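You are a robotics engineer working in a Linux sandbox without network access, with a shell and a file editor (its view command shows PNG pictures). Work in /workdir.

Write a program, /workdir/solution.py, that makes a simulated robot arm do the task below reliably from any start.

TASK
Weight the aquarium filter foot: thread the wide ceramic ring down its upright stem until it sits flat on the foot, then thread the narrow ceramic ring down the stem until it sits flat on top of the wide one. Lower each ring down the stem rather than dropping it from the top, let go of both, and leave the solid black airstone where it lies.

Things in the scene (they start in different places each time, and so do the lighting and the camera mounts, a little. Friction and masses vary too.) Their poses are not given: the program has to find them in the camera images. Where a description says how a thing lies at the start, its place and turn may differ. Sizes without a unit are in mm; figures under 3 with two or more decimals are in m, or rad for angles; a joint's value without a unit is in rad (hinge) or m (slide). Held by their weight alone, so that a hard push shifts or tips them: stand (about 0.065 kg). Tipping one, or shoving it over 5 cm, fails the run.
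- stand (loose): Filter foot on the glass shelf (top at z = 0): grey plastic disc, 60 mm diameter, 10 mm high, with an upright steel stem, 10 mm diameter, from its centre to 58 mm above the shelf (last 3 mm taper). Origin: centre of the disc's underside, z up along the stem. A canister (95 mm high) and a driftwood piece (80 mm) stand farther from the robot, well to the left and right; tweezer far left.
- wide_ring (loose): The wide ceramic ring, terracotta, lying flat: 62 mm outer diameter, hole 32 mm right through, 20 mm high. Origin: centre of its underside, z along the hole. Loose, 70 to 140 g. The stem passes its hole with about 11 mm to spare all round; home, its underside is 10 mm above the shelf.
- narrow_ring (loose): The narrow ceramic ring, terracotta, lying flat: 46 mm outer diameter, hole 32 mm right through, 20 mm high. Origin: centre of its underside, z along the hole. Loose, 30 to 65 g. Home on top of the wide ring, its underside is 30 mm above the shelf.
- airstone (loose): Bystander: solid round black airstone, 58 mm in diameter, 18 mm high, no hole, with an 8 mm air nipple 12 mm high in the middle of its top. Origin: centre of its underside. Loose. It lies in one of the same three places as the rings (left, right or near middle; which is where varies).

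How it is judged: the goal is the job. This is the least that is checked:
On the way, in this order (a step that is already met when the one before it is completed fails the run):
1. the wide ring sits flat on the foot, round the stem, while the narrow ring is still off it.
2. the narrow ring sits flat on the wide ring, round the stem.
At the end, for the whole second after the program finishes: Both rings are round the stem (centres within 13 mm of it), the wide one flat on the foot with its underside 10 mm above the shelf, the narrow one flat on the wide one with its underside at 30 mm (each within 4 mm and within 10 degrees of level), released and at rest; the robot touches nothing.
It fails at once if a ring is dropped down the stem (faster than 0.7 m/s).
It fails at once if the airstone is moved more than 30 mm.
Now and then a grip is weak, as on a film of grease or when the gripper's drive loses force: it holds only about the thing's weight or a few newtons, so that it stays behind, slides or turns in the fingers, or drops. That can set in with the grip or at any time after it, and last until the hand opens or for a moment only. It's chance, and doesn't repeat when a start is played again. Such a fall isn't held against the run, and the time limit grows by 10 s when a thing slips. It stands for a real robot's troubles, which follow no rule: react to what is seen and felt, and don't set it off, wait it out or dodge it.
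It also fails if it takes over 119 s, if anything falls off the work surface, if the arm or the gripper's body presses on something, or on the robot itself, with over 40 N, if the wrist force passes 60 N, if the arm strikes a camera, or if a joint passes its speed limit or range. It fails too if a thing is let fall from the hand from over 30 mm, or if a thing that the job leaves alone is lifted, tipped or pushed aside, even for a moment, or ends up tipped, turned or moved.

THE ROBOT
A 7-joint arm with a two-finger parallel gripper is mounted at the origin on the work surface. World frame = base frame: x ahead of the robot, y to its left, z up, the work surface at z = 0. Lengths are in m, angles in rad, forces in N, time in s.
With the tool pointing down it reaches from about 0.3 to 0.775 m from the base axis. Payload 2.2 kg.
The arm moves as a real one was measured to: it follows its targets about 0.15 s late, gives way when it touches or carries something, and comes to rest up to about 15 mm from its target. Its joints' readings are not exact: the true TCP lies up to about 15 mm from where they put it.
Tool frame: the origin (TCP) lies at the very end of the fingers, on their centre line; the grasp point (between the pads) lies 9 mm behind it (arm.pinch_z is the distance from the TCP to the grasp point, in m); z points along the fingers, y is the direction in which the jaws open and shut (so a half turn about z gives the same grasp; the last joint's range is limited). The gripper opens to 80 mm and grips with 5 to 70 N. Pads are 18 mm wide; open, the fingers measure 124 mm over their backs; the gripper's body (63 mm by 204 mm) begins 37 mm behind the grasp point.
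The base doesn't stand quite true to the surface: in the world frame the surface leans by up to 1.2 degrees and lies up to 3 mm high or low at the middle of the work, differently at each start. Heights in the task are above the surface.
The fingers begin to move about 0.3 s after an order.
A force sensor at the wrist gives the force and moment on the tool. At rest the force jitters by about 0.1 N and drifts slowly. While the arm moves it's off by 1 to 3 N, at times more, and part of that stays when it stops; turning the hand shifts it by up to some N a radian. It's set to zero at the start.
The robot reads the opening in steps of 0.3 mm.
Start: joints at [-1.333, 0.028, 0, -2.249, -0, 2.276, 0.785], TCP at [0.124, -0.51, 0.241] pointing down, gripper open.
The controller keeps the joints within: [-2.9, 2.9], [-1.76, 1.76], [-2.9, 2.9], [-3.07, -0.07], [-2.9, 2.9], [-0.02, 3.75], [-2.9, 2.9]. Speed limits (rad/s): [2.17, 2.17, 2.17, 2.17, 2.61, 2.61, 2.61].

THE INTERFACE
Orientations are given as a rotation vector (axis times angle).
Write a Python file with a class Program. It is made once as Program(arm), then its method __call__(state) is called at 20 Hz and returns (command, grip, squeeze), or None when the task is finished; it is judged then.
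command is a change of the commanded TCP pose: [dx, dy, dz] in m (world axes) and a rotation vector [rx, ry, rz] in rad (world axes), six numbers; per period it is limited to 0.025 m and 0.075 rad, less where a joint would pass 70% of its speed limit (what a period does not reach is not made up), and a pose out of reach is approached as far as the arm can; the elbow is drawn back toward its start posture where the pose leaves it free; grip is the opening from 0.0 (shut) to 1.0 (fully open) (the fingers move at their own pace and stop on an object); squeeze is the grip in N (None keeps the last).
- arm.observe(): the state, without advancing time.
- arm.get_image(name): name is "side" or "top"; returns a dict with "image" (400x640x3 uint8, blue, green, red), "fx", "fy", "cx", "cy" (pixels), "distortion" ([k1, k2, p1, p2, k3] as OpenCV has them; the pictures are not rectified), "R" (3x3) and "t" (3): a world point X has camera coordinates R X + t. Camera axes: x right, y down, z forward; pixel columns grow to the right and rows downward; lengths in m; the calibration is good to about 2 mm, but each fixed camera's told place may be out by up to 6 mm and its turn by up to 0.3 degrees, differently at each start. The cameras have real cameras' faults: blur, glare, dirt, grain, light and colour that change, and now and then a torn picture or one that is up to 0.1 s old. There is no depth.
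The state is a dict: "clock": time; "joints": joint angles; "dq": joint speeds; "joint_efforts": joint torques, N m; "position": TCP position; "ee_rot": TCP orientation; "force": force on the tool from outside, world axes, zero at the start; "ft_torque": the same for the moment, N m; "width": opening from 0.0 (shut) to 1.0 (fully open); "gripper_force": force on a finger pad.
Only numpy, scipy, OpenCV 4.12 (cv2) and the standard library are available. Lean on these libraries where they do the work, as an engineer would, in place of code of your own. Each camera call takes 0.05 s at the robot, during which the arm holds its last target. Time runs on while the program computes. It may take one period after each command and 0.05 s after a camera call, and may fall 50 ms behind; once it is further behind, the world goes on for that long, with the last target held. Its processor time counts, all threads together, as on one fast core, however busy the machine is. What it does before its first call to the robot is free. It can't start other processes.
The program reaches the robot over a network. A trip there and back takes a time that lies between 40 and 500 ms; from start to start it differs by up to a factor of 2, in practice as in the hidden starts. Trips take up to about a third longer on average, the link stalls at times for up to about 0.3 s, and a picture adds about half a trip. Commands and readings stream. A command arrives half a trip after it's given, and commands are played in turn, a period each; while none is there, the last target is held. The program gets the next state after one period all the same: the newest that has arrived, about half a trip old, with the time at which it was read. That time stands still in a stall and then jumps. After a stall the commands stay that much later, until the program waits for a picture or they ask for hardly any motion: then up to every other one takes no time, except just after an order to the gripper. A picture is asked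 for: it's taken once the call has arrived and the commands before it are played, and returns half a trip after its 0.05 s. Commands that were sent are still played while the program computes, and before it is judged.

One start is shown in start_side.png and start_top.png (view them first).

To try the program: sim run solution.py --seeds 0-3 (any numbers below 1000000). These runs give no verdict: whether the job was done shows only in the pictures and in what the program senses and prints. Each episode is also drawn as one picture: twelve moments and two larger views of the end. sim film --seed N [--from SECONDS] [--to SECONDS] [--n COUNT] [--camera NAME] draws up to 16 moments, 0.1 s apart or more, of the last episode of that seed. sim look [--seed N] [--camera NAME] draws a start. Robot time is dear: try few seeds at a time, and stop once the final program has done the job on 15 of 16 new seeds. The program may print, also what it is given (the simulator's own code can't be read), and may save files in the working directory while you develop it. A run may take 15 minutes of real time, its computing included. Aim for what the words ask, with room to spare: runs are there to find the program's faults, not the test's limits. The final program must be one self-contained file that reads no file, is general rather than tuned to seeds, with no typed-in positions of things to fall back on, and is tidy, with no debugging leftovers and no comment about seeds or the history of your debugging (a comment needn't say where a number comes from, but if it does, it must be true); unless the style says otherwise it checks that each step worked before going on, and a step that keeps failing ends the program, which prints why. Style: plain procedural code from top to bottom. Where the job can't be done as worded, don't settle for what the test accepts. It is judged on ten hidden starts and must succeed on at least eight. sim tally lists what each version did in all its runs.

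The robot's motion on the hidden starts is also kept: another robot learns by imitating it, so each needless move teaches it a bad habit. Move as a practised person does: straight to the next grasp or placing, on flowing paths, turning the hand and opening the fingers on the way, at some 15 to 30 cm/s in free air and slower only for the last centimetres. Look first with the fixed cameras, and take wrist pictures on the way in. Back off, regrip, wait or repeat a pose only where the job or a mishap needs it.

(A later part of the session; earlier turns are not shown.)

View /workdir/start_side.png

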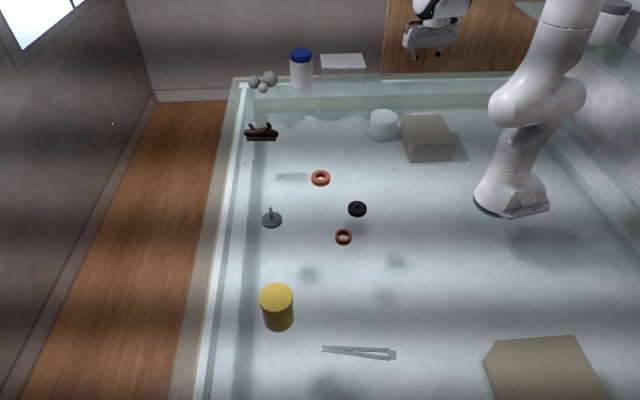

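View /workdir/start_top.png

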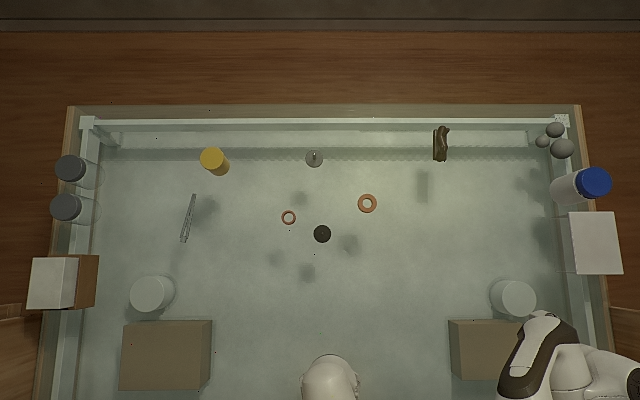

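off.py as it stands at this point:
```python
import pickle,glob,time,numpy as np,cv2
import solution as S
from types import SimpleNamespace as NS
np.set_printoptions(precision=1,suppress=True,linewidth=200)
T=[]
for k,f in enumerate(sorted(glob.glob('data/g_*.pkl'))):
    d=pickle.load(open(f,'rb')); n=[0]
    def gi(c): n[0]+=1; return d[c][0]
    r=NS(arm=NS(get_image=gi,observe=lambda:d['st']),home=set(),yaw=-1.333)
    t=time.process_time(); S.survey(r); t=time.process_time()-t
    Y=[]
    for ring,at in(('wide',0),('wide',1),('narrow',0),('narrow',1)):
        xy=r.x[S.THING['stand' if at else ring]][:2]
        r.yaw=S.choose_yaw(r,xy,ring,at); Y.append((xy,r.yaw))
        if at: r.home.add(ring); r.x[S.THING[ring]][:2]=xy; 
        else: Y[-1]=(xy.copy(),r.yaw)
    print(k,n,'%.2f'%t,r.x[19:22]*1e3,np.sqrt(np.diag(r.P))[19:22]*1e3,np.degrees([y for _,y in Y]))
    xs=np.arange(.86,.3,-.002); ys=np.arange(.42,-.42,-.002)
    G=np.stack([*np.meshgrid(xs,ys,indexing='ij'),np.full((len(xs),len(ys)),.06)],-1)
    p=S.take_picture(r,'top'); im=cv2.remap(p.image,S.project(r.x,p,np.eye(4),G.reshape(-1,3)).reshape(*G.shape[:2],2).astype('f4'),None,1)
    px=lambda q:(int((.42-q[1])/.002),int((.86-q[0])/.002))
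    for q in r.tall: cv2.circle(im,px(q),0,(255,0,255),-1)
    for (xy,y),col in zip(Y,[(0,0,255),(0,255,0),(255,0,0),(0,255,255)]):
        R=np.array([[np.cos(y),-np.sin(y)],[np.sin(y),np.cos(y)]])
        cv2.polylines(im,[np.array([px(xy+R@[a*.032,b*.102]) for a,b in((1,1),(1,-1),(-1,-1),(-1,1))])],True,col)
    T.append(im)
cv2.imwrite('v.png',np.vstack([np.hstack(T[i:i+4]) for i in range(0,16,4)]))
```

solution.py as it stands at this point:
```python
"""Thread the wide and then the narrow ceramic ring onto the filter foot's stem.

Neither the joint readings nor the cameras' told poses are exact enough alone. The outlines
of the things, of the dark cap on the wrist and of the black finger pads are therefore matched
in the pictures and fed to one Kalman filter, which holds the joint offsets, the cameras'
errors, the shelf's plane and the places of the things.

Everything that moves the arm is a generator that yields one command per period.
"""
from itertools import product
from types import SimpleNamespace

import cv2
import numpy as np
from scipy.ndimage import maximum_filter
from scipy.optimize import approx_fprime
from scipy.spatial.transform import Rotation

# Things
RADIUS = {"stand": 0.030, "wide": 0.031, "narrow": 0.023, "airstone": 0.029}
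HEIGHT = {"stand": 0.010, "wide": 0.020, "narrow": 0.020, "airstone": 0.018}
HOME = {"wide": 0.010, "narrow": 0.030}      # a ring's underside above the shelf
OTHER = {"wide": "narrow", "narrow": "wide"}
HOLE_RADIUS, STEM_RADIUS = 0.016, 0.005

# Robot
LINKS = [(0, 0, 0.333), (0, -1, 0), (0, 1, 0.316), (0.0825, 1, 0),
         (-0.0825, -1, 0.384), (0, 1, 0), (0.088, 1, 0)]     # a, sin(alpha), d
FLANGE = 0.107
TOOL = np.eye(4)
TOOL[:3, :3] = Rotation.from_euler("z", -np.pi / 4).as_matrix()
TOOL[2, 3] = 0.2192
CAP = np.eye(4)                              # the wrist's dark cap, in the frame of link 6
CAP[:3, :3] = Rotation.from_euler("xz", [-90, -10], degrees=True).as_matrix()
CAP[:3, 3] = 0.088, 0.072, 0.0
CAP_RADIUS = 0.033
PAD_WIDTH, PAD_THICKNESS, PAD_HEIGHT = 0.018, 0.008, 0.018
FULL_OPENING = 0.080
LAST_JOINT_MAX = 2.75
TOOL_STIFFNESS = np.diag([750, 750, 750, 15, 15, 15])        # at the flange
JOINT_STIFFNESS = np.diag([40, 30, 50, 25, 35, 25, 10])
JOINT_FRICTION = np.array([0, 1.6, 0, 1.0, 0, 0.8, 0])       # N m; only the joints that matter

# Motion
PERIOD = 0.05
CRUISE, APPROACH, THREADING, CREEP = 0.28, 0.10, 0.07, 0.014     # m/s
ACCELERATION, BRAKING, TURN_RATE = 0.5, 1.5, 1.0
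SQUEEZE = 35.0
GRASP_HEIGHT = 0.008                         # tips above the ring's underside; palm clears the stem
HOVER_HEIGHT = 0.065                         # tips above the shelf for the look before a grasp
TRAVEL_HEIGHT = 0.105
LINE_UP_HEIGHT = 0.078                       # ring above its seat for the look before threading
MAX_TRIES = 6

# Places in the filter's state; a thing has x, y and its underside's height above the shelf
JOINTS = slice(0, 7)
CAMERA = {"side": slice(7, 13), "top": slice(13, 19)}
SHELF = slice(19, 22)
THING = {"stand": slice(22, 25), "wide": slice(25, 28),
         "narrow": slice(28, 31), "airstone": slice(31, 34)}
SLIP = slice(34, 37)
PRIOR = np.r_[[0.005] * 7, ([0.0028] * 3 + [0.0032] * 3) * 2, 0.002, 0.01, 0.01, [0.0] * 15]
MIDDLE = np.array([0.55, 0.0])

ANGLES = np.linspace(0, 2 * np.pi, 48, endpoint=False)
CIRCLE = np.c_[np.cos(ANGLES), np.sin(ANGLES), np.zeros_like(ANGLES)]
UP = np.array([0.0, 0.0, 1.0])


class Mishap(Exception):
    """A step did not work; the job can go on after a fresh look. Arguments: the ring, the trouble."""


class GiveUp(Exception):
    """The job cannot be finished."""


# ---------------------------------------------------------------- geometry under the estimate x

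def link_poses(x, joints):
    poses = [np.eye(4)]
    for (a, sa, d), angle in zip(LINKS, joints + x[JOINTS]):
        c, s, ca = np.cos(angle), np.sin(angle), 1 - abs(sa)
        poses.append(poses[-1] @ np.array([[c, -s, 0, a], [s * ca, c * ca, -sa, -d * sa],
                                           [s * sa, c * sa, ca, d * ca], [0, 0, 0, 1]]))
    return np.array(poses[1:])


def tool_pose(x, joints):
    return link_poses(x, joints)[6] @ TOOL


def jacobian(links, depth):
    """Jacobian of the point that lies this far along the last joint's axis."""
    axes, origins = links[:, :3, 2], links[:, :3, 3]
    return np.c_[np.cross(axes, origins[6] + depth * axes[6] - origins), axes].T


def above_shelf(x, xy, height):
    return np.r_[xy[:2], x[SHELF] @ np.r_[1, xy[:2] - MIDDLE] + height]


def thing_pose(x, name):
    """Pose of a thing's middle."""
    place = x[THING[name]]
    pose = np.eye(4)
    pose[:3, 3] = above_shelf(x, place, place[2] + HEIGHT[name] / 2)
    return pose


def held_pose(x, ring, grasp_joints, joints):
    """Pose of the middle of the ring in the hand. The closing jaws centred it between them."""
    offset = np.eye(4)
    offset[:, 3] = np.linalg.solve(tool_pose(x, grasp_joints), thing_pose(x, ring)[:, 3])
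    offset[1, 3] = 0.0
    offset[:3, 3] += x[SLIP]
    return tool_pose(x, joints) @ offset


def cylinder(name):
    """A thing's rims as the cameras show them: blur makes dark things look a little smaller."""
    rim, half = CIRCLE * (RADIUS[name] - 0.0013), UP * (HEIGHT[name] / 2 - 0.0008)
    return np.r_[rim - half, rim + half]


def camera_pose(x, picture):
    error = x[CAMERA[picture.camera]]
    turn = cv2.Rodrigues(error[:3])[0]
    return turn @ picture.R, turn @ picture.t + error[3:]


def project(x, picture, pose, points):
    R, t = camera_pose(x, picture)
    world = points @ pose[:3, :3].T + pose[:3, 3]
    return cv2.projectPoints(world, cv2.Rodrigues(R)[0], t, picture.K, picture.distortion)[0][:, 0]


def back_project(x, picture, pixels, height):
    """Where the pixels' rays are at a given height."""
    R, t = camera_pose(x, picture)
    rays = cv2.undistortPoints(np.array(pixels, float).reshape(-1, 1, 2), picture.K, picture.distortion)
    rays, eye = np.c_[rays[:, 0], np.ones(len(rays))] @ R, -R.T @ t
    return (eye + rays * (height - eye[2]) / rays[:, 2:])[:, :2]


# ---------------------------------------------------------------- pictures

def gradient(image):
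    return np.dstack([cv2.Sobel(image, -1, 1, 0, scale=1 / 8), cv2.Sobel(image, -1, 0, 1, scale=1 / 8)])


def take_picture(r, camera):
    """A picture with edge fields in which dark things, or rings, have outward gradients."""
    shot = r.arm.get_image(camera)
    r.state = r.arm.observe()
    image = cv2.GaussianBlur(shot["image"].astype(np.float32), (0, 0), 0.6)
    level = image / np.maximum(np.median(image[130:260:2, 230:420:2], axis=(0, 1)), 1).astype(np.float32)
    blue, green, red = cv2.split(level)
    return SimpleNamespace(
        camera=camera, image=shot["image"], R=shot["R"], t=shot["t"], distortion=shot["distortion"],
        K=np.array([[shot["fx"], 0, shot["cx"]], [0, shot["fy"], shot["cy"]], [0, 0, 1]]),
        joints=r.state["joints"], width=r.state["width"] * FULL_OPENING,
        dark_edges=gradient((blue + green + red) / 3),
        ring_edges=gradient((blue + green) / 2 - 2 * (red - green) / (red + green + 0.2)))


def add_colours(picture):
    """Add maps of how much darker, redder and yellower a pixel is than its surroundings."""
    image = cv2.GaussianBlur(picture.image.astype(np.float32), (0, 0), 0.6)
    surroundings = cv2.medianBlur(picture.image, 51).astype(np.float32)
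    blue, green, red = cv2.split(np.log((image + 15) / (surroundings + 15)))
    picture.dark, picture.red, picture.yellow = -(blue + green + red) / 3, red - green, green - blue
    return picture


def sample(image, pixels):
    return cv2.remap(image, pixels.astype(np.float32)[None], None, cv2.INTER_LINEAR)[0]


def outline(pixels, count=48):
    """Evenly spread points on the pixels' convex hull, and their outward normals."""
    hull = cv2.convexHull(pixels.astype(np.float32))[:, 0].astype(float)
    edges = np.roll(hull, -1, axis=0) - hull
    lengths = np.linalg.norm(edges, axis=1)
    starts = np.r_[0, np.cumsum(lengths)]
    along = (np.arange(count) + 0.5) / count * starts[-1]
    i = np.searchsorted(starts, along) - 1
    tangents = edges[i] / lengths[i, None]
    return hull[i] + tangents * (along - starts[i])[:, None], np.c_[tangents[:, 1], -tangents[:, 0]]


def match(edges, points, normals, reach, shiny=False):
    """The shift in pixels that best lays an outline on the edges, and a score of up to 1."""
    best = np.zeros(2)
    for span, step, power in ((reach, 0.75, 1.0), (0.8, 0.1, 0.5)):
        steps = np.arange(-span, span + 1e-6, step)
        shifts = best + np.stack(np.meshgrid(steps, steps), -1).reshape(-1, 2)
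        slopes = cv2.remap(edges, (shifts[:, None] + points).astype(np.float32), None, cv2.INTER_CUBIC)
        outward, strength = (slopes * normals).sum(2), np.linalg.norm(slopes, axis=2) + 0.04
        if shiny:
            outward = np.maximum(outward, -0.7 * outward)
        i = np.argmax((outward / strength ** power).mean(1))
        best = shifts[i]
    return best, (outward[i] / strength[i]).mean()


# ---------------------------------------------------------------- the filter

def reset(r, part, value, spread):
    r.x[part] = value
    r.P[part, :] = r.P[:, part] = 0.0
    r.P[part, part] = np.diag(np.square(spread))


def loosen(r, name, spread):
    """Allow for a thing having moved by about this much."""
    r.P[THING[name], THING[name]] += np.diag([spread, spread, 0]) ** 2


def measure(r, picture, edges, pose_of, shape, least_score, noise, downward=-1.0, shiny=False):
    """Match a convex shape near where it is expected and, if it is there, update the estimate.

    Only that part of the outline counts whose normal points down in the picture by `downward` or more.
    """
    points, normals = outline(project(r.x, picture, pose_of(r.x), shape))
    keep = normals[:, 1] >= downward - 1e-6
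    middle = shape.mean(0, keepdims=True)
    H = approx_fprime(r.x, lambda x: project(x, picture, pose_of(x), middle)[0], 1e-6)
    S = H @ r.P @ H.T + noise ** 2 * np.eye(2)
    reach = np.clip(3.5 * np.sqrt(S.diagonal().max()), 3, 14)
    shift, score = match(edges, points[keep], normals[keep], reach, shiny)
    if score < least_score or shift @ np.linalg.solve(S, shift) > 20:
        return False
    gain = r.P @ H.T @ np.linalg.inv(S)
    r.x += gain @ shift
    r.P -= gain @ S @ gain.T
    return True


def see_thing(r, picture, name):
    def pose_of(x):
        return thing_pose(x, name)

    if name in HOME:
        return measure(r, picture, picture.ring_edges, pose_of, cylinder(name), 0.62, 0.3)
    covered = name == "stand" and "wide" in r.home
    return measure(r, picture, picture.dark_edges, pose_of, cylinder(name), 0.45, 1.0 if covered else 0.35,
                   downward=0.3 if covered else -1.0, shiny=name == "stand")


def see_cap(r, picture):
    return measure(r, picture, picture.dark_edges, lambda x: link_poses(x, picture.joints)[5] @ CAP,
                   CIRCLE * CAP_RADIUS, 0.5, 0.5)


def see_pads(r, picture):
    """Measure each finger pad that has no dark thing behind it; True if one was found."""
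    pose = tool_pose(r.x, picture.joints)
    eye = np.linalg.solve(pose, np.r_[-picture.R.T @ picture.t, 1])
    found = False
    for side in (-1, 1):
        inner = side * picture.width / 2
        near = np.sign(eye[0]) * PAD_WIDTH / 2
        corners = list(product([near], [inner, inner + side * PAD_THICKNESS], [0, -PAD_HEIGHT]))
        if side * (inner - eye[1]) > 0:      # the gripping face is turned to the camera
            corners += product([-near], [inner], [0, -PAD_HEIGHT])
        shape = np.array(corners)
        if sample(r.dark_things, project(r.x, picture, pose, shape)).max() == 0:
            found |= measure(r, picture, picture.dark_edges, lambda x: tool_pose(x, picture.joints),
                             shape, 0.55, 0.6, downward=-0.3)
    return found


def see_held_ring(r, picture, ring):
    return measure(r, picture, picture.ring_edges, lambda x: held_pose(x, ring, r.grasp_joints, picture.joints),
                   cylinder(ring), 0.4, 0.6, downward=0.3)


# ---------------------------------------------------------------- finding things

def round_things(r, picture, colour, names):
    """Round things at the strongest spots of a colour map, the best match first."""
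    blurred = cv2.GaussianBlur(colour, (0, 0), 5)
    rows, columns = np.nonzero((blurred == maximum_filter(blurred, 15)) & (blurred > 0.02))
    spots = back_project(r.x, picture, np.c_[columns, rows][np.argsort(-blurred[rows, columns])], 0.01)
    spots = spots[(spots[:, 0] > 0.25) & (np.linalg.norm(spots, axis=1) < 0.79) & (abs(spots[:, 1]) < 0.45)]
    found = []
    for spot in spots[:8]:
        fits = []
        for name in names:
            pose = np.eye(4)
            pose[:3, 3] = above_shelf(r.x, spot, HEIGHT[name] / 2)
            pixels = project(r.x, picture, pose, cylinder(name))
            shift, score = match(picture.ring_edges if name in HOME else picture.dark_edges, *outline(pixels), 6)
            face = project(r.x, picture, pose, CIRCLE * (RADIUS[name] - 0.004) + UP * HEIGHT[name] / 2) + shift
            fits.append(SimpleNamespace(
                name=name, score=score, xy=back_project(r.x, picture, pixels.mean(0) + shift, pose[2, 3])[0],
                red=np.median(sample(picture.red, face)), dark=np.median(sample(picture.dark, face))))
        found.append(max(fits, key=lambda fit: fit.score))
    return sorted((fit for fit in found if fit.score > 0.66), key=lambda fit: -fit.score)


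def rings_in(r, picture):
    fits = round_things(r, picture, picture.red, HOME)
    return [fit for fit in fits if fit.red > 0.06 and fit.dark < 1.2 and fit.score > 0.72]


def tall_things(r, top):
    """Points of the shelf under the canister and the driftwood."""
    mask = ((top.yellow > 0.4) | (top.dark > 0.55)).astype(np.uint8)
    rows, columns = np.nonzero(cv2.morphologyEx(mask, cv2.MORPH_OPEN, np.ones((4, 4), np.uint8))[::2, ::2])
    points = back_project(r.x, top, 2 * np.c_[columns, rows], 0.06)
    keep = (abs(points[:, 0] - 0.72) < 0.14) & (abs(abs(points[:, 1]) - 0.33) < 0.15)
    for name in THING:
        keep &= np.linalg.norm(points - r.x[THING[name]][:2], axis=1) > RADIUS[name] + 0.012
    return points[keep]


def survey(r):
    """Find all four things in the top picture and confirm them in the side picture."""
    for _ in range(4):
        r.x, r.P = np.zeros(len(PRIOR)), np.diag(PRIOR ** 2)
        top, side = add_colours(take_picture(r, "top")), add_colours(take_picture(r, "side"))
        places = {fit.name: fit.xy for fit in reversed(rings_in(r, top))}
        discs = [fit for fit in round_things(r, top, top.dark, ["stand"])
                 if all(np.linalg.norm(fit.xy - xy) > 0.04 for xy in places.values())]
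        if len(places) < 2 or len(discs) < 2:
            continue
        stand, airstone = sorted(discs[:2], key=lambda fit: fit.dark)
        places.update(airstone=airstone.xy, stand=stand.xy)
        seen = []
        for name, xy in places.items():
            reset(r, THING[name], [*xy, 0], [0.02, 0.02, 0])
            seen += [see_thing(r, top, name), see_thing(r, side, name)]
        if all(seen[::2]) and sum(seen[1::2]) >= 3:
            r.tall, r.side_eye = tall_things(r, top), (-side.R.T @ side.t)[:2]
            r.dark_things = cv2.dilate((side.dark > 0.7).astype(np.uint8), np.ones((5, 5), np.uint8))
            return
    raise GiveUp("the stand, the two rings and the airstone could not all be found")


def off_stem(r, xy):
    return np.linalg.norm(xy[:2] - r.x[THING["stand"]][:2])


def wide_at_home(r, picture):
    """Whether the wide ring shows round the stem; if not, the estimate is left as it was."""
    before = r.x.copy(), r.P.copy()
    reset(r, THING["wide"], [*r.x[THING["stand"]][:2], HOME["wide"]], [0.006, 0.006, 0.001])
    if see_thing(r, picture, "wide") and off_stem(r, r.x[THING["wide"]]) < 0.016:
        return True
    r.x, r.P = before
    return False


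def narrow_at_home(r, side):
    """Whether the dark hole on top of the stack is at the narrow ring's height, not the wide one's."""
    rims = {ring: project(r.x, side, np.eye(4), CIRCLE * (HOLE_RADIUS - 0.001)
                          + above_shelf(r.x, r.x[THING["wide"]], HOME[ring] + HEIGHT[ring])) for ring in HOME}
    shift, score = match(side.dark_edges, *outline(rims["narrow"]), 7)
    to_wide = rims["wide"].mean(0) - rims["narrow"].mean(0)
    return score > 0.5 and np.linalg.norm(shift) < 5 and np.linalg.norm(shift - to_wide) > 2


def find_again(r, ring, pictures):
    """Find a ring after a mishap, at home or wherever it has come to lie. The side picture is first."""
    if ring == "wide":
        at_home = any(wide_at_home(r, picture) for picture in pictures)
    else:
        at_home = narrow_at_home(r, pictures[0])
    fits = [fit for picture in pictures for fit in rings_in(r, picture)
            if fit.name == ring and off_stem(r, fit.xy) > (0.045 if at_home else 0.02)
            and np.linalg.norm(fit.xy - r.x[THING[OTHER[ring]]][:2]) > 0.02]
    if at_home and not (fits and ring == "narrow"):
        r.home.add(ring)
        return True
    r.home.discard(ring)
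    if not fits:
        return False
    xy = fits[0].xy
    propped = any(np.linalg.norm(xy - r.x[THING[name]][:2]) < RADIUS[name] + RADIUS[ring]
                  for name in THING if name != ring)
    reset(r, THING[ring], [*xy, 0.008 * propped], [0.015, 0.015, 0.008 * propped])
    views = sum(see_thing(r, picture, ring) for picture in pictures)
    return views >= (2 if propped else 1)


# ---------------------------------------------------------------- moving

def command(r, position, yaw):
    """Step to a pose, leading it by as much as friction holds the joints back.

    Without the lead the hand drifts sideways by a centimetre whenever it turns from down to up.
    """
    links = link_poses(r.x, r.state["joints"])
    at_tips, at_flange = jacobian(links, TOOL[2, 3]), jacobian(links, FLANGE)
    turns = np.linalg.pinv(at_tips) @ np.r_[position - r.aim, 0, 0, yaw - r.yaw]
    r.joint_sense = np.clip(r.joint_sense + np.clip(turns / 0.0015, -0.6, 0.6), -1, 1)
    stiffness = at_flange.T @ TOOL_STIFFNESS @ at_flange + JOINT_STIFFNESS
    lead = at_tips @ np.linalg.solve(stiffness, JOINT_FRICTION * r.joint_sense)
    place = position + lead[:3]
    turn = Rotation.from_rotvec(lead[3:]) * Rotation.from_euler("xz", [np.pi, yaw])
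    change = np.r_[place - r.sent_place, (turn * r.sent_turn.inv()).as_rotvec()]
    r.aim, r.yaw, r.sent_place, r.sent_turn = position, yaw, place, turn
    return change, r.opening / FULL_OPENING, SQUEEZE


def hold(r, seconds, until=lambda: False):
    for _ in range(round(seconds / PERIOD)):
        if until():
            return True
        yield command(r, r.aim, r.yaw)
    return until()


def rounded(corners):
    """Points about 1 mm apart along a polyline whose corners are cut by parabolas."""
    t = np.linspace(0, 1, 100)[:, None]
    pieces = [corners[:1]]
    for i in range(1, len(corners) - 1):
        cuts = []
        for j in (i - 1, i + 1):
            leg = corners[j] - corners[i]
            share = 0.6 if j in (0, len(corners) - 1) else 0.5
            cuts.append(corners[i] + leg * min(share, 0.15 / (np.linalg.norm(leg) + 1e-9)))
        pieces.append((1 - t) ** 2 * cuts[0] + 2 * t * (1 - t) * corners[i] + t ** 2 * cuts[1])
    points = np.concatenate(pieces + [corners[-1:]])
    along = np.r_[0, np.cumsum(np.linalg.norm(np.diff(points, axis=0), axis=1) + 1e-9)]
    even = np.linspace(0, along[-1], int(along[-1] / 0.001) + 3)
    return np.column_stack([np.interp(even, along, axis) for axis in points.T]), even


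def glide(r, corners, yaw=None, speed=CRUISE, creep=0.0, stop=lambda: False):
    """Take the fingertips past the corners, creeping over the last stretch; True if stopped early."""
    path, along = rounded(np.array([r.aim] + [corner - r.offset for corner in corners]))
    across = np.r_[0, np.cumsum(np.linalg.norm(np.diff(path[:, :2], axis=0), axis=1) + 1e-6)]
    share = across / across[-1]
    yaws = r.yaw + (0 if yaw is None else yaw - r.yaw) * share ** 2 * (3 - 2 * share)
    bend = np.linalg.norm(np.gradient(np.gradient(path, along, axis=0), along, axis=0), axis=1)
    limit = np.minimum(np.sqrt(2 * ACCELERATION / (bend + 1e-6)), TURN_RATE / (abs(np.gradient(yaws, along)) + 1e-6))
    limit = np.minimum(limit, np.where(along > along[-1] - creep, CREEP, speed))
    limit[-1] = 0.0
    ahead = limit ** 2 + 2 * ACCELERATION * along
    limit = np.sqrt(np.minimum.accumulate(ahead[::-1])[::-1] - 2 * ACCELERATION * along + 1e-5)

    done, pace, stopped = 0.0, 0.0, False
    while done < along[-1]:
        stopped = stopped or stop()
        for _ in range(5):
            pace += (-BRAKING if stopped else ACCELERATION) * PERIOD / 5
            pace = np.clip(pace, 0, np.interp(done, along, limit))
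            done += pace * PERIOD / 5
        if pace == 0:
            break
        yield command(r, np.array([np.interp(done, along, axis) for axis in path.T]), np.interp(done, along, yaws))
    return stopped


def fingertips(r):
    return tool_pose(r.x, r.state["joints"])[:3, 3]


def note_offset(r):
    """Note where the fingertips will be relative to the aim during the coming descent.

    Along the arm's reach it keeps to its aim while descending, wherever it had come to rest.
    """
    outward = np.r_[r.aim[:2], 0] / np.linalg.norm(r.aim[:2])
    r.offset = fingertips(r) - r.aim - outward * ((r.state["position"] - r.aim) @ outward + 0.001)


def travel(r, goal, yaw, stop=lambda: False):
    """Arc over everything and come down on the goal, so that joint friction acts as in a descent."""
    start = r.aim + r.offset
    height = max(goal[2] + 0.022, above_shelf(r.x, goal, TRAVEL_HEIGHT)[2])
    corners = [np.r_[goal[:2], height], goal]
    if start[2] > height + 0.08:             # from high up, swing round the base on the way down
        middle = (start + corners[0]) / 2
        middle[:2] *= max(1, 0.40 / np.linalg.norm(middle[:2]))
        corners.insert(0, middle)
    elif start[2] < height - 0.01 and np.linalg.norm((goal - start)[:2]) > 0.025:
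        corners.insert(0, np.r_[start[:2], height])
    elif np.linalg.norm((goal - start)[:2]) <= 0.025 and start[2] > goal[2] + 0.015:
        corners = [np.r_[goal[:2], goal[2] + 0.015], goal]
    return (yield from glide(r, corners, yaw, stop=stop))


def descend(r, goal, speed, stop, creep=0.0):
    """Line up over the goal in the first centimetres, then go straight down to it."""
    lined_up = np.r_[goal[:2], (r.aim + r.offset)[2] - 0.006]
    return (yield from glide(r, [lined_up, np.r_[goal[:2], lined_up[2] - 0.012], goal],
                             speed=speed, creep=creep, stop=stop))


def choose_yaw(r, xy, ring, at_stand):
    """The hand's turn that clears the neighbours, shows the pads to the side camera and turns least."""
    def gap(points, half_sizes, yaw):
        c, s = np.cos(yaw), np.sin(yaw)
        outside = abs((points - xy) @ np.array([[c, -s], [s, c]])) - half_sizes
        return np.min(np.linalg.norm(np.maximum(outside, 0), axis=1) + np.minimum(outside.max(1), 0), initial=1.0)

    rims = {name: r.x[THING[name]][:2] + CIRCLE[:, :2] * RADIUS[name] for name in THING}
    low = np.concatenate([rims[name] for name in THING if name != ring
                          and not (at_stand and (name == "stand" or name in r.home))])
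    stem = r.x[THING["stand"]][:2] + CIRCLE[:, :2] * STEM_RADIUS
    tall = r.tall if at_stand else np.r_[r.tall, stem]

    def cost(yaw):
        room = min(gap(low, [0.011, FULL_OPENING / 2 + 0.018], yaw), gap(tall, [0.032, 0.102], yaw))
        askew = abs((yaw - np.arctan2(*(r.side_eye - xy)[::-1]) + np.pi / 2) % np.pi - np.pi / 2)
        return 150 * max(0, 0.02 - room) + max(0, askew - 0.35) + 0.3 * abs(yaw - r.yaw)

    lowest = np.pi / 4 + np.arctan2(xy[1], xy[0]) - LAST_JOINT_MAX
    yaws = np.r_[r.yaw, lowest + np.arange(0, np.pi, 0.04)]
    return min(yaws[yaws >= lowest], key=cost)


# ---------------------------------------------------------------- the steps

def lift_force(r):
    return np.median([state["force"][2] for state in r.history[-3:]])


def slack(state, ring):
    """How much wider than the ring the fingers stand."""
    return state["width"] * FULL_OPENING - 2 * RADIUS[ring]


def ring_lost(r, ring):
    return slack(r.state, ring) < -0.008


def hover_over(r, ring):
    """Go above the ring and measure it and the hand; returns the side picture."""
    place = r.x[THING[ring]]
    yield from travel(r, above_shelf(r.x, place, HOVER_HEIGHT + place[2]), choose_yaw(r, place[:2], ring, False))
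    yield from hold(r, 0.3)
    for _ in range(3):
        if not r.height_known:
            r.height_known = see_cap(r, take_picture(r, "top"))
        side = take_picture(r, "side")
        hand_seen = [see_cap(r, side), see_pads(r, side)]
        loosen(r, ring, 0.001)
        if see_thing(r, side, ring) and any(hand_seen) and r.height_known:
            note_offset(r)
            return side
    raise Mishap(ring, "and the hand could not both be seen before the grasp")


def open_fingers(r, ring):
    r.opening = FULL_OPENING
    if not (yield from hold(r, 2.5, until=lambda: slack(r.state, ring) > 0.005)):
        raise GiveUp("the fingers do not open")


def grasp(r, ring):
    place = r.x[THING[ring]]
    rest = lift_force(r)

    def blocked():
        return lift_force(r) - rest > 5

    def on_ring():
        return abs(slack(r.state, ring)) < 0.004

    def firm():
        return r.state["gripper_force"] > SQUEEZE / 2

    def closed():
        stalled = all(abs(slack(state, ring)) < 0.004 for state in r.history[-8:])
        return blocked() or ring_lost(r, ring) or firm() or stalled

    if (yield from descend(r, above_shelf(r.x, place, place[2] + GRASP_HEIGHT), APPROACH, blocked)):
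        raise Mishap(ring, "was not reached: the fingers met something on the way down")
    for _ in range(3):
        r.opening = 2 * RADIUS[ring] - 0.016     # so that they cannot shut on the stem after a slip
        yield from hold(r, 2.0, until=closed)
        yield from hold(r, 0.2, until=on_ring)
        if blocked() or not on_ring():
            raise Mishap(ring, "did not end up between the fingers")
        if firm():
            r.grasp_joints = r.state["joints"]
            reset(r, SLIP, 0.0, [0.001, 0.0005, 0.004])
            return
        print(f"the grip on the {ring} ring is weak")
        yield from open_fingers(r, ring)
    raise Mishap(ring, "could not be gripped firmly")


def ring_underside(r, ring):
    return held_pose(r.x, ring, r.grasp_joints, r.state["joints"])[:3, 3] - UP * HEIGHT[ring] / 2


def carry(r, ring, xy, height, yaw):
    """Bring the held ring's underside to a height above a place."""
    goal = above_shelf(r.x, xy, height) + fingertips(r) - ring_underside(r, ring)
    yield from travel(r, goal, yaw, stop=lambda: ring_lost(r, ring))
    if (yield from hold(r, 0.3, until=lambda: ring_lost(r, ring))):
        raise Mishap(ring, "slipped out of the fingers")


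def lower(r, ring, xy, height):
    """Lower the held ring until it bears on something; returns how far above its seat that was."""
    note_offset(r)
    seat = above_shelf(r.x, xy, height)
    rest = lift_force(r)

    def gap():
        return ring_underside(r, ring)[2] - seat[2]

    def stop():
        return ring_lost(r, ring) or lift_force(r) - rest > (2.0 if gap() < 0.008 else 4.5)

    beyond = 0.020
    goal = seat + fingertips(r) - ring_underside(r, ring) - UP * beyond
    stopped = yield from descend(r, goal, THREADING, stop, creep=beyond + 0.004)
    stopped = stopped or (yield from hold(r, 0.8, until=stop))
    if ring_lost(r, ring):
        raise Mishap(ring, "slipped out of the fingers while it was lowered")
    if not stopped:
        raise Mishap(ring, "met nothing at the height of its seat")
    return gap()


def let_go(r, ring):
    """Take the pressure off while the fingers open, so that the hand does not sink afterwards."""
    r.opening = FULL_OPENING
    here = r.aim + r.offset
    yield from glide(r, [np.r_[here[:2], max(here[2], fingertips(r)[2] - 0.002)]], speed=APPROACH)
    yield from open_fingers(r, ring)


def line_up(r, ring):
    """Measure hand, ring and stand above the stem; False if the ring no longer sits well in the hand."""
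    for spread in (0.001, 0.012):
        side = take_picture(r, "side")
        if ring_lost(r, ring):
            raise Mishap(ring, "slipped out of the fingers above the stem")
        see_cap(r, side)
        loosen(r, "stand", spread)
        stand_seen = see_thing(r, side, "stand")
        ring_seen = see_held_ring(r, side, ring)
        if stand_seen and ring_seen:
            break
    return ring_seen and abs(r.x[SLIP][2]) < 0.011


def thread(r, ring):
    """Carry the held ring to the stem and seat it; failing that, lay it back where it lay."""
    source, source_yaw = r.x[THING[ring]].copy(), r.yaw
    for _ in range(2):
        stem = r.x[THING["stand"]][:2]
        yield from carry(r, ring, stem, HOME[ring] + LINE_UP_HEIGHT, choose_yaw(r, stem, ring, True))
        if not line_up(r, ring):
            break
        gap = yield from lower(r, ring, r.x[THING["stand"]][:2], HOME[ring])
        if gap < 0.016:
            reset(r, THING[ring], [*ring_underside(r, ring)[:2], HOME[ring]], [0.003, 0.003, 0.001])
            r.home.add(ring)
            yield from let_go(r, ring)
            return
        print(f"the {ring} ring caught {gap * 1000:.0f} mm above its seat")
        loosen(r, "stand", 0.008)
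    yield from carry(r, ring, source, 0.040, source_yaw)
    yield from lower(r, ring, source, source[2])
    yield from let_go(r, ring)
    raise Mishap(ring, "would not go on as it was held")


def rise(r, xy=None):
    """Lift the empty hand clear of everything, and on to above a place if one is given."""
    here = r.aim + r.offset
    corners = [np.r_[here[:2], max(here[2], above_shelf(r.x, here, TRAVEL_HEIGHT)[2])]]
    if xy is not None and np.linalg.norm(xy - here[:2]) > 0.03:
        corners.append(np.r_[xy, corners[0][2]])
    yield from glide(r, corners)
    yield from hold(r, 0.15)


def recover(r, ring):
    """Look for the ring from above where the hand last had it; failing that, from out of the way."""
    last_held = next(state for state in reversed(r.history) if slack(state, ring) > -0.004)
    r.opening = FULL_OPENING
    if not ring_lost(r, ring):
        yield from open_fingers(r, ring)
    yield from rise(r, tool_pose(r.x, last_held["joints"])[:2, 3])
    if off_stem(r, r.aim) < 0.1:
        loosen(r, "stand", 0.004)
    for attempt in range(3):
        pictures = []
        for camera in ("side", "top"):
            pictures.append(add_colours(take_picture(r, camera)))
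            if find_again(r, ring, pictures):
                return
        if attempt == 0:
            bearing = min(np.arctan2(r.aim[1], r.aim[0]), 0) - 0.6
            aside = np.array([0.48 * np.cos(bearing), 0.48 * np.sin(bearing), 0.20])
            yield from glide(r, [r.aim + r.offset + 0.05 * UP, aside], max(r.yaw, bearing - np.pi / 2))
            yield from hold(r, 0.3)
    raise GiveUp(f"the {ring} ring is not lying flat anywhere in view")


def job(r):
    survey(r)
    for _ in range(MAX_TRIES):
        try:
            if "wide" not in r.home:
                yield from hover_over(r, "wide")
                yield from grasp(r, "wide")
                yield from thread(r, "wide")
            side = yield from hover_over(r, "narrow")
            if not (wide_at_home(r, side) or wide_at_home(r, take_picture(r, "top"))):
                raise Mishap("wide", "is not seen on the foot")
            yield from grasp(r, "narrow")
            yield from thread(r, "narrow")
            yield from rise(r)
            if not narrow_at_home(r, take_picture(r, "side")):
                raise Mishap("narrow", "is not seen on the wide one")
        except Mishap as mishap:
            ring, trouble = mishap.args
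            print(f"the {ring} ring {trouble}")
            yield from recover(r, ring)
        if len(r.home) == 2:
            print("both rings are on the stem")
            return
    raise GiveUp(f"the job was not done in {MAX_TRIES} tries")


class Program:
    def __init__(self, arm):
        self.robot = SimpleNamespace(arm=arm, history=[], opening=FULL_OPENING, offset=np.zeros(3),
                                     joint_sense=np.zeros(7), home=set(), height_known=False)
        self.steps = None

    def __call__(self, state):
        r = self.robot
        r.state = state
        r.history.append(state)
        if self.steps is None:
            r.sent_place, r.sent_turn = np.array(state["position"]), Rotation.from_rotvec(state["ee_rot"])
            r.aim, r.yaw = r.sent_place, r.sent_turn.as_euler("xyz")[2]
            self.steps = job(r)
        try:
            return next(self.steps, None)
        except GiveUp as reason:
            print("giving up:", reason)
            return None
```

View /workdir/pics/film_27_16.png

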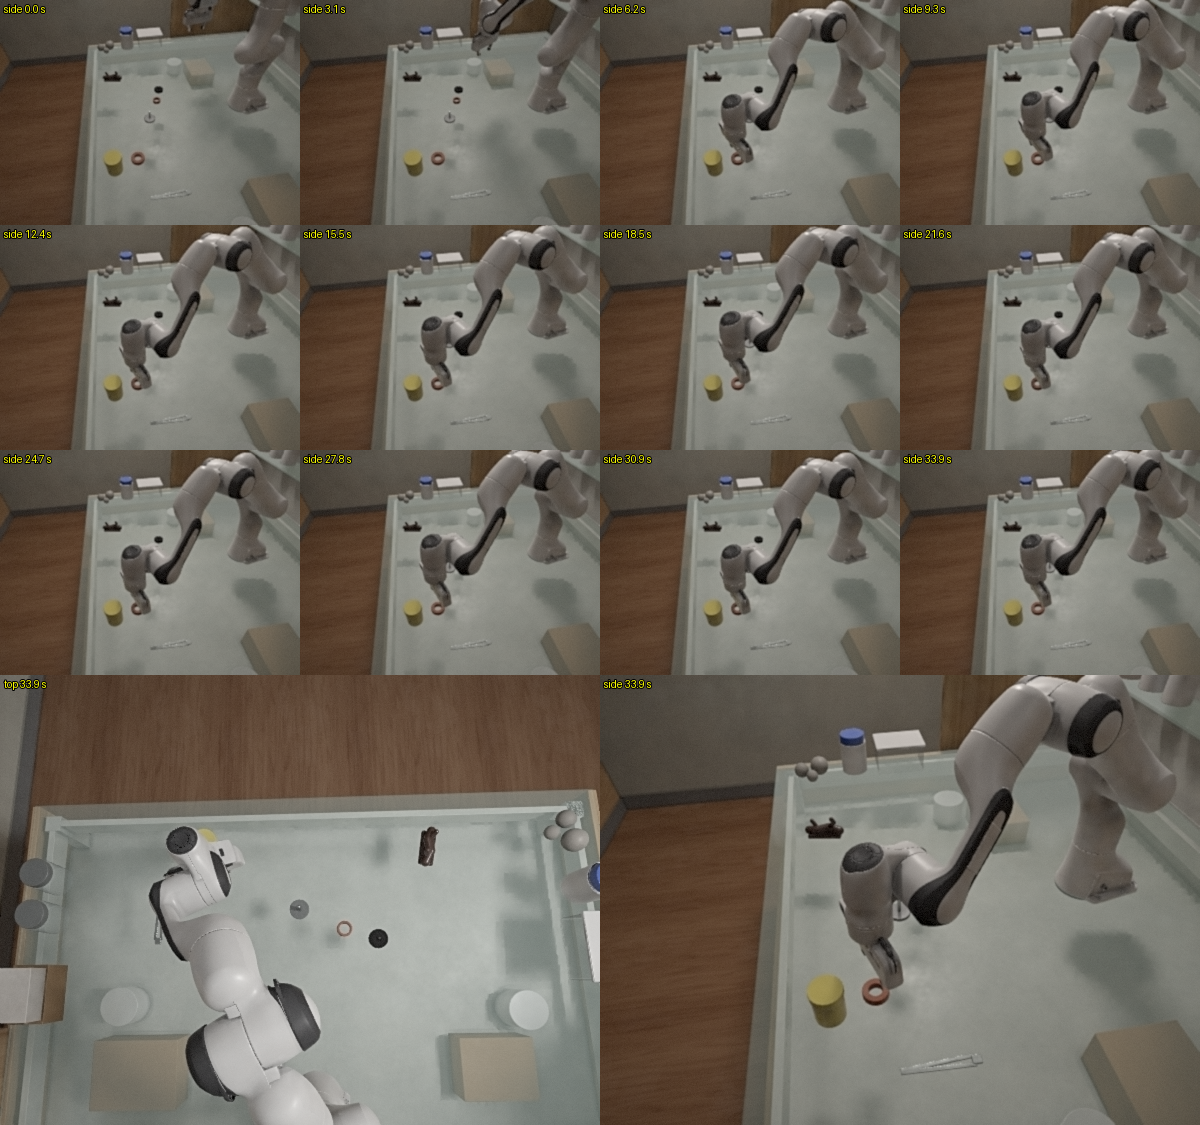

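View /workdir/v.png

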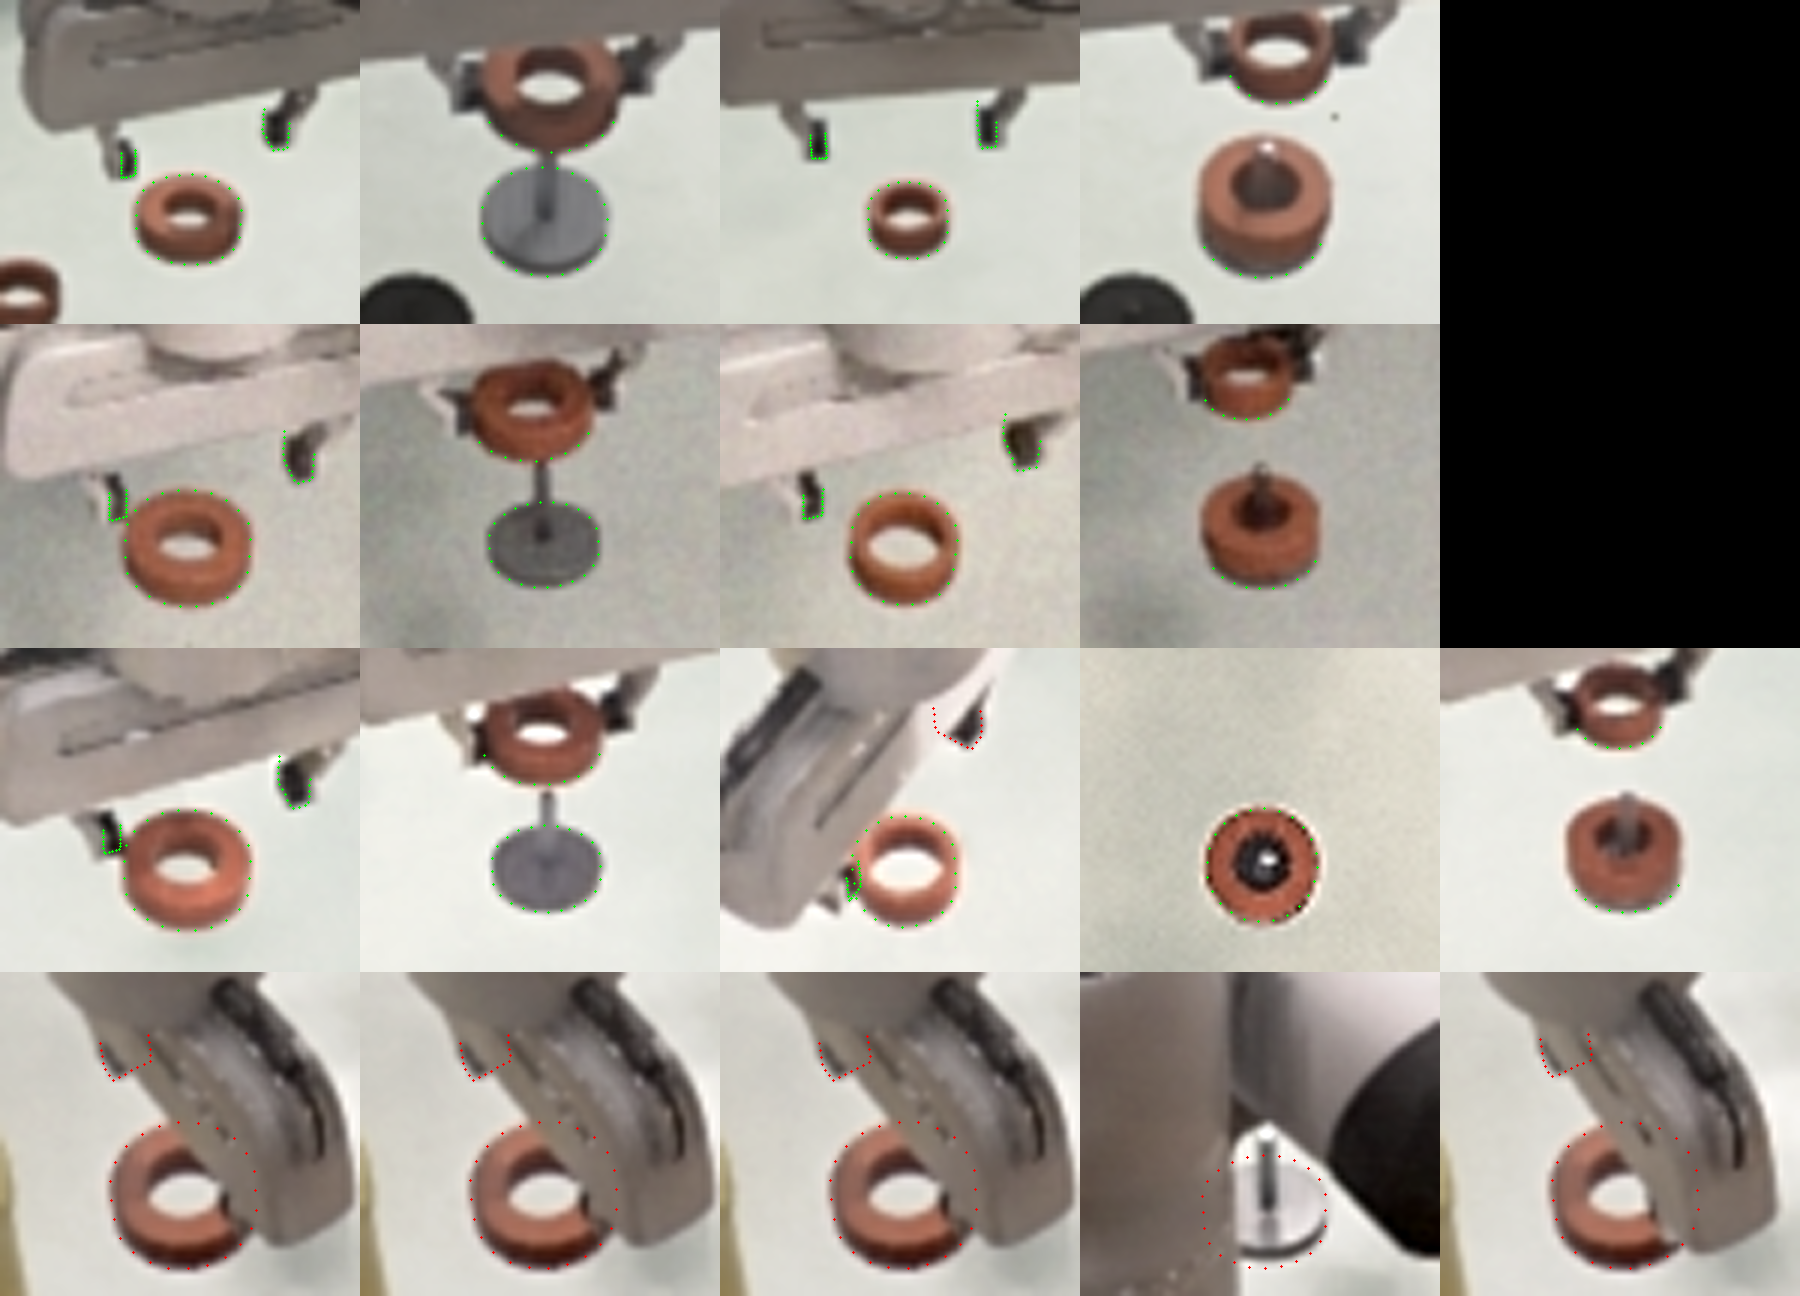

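```bash
cd /workdir; python3 - <<'E'
s=open('solution.py').read()
def rep(a,b):
    global s
    assert s.count(a)>=1,a
    s=s.replace(a,b)
def between(a,b,new):
    global s
    i=s.index(a); j=s.index(b,i); s=s[:i]+new+s[j:]
between('def tall_things','    keep = (abs(points','''def tall_things(r, top):
    """Points of the shelf under the canister and the driftwood."""
    def pixels(mask):
        rows, columns = np.nonzero(cv2.morphologyEx(mask.astype(np.uint8), cv2.MORPH_OPEN, np.ones((3, 3)))[::2, ::2])
        return 2 * np.c_[columns, rows].reshape(-1, 2)

    canister = back_project(r.x, top, pixels(top.yellow > 0.25), 0.09)
    feet = project(r.x, top, np.eye(4), np.c_[canister, np.full(len(canister), 0.015)])
    upright = sample(top.yellow, feet) > 0.25            # yellow at the top and at the foot
    points = np.r_[canister[upright], back_project(r.x, top, pixels((top.dark > 0.55) & (top.yellow < 0.4)), 0.06)]
''')
rep('''def see_thing(r, picture, name):''','''def see_thing(r, picture, name, least_ring_score=0.62):''')
rep('cylinder(name), 0.62, 0.3)','cylinder(name), least_ring_score, 0.3)')
rep('''def choose_yaw(''','''def askew(r, xy, yaw):
    """How far the hand is turned from showing its broad side to the side camera."""
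    view = r.side_eye - xy[:2]
    return abs((yaw - np.arctan2(view[1], view[0]) + np.pi / 2) % np.pi - np.pi / 2)


def choose_yaw(''')
between('        askew = abs((yaw','\n    lowest =','''        return 150 * max(0, 0.018 - room) + max(0, askew(r, xy, yaw) - 0.35) + 0.3 * abs(yaw - r.yaw)
''')
between('    for _ in range(3):\n        if not r.height_known','    raise Mishap(ring, "and the hand','''    hidden = askew(r, r.aim, r.yaw) > HIDING_ANGLE
    loosen(r, ring, 0.001)
    for _ in range(3):
        if hidden or not r.seen_from_top:
            r.seen_from_top = see_cap(r, take_picture(r, "top"))
        side = take_picture(r, "side")
        hand_seen = [see_cap(r, side), not hidden and see_pads(r, side)]
        if r.seen_from_top and any(hand_seen) and (hidden or see_thing(r, side, ring, 0.45)):
            note_offset(r)
            return side
''')
rep('height_known=False','seen_from_top=False')
rep('MAX_TRIES = 6','HIDING_ANGLE = 0.8                           # turned further, the hand hides pads and ring\nMAX_TRIES = 6')
rep('ring_seen = see_held_ring(r, side, ring)','ring_seen = askew(r, r.aim, r.yaw) > HIDING_ANGLE or see_held_ring(r, side, ring)')
rep('@ outward + 0.001)','@ outward)')
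rep('lift_force(r) - rest > 5\n','lift_force(r) - rest > 7\n')
rep('offset=np.zeros(3)','offset=-SAG * UP')
rep('TOOL_STIFFNESS =','SAG = 0.007                                  # the fingertips usually rest this far below their aim\nTOOL_STIFFNESS =')
open('solution.py','w').write(s)
E
cat > off.py <<'E'
import pickle,glob,time,numpy as np,cv2,sys
import solution as S
from types import SimpleNamespace as NS
np.set_printoptions(precision=1,suppress=True,linewidth=200)
def starts():
    for f in sorted(glob.glob('data/g_*.pkl')): yield pickle.load(open(f,'rb'))
    for f in sorted(glob.glob('data/r_*.pkl'))[-4:]:
        P=pickle.load(open(f,'rb'))['pics'][:2]
        yield {'st':P[0]['st']}|{p['camera']:[dict(p,fx=p['K'][0,0],fy=p['K'][1,1],cx=p['K'][0,2],cy=p['K'][1,2])] for p in P}
T=[]
for k,d in enumerate(starts()):
    r=NS(arm=NS(get_image=lambda c:d[c][0],observe=lambda:d['st']),home=set(),yaw=-1.333)
    S.survey(r); Y=[]
    for ring,at in(('wide',0),('wide',1),('narrow',0),('narrow',1)):
        xy=r.x[S.THING['stand' if at else ring]][:2].copy()
        r.yaw=S.choose_yaw(r,xy,ring,at); Y.append((xy,r.yaw))
        if at: r.home.add(ring); r.x[S.THING[ring]][:2]=xy
    print(k,np.degrees([y for _,y in Y]),np.degrees([S.askew(r,*y) for y in Y]))
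    xs=np.arange(.86,.3,-.002); ys=np.arange(.42,-.42,-.002)
    G=np.stack([*np.meshgrid(xs,ys,indexing='ij'),np.full((len(xs),len(ys)),.09)],-1)
    p=S.take_picture(r,'top'); im=cv2.remap(p.image,S.project(r.x,p,np.eye(4),G.reshape(-1,3)).reshape(*G.shape[:2],2).astype('f4'),None,1)
    px=lambda q:(int((.42-q[1])/.002),int((.86-q[0])/.002))
    for q in r.tall: cv2.circle(im,px(q),1,(255,0,0),-1)
    for (xy,y),col in zip(Y,[(0,0,255),(0,255,0),(255,0,0),(0,255,255)]):
        R=np.array([[np.cos(y),-np.sin(y)],[np.sin(y),np.cos(y)]])
        cv2.polylines(im,[np.array([px(xy+R@[a*.032,b*.102]) for a,b in((1,1),(1,-1),(-1,-1),(-1,1))])],True,col)
    T.append(im)
cv2.imwrite('v.png',np.vstack([np.hstack(T[i:i+4]) for i in range(0,20,4)]))
E
python3 off.py
```

View /workdir/v.png

```text
0 [-78.2 -78.2 -78.2 -78.2] [19.6 13.  18.9 13. ]
1 [-83.3 -83.3 -85.9 -85.9] [20.6  4.7 19.   2.1]
2 [-77.9 -77.9 -82.3 -82.3] [20.7  6.3 18.5  1.8]
3 [65.5 65.5 65.5 65.5] [20.5 24.7 14.9 24.7]
4 [-77.5 -77.5 -77.5 -77.5] [20.2  6.5 12.9  6.5]
5 [-72.2 -72.2 -87.8 -87.8] [22.4 11.4 20.9  4.2]
6 [-80.7 -80.7 -80.7 -80.7] [19.3 13.  19.3 13. ]
7 [-76.4 -76.4 -76.4 -76.4] [19.5 17.3 11.3 17.3]
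8 [-88.6 -88.6 -88.6 -88.6] [20.4  1.4 15.1  1.4]
9 [-80.3 -89.3 -89.3 -89.3] [20.7 12.2  6.4 12.2]
10 [-82.6 -82.6 -85.4 -85.4] [20.4  4.3 20.1  1.4]
11 [-76.4 -56.5 -45.8 -72.6] [17.5 35.1 51.7 19.1]
12 [-87.6 -87.6 -87.6 -87.6] [19.9  2.9  6.9  2.9]
13 [-83.  -83.  -87.7 -87.7] [20.4 14.6 18.9  9.9]
14 [-70.2 -72.2 -79.7 -79.7] [22.5 20.3 19.8 12.8]
15 [-81.2 -97.6 -92.  -97.6] [18.7  2.1  8.7  2.1]
16 [-80.3 -89.3 -89.3 -89.3] [20.7 12.2  6.4 12.2]
17 [-83.2 -83.2 -82.5 -82.5] [18.5  9.6 22.2 10.3]
18 [-79.  -79.  -40.7 -75.8] [19.9 16.8 50.1 20.1]
19 [50.9 62.8 62.8 62.8] [36.7 19.  16.4 19. ]
```

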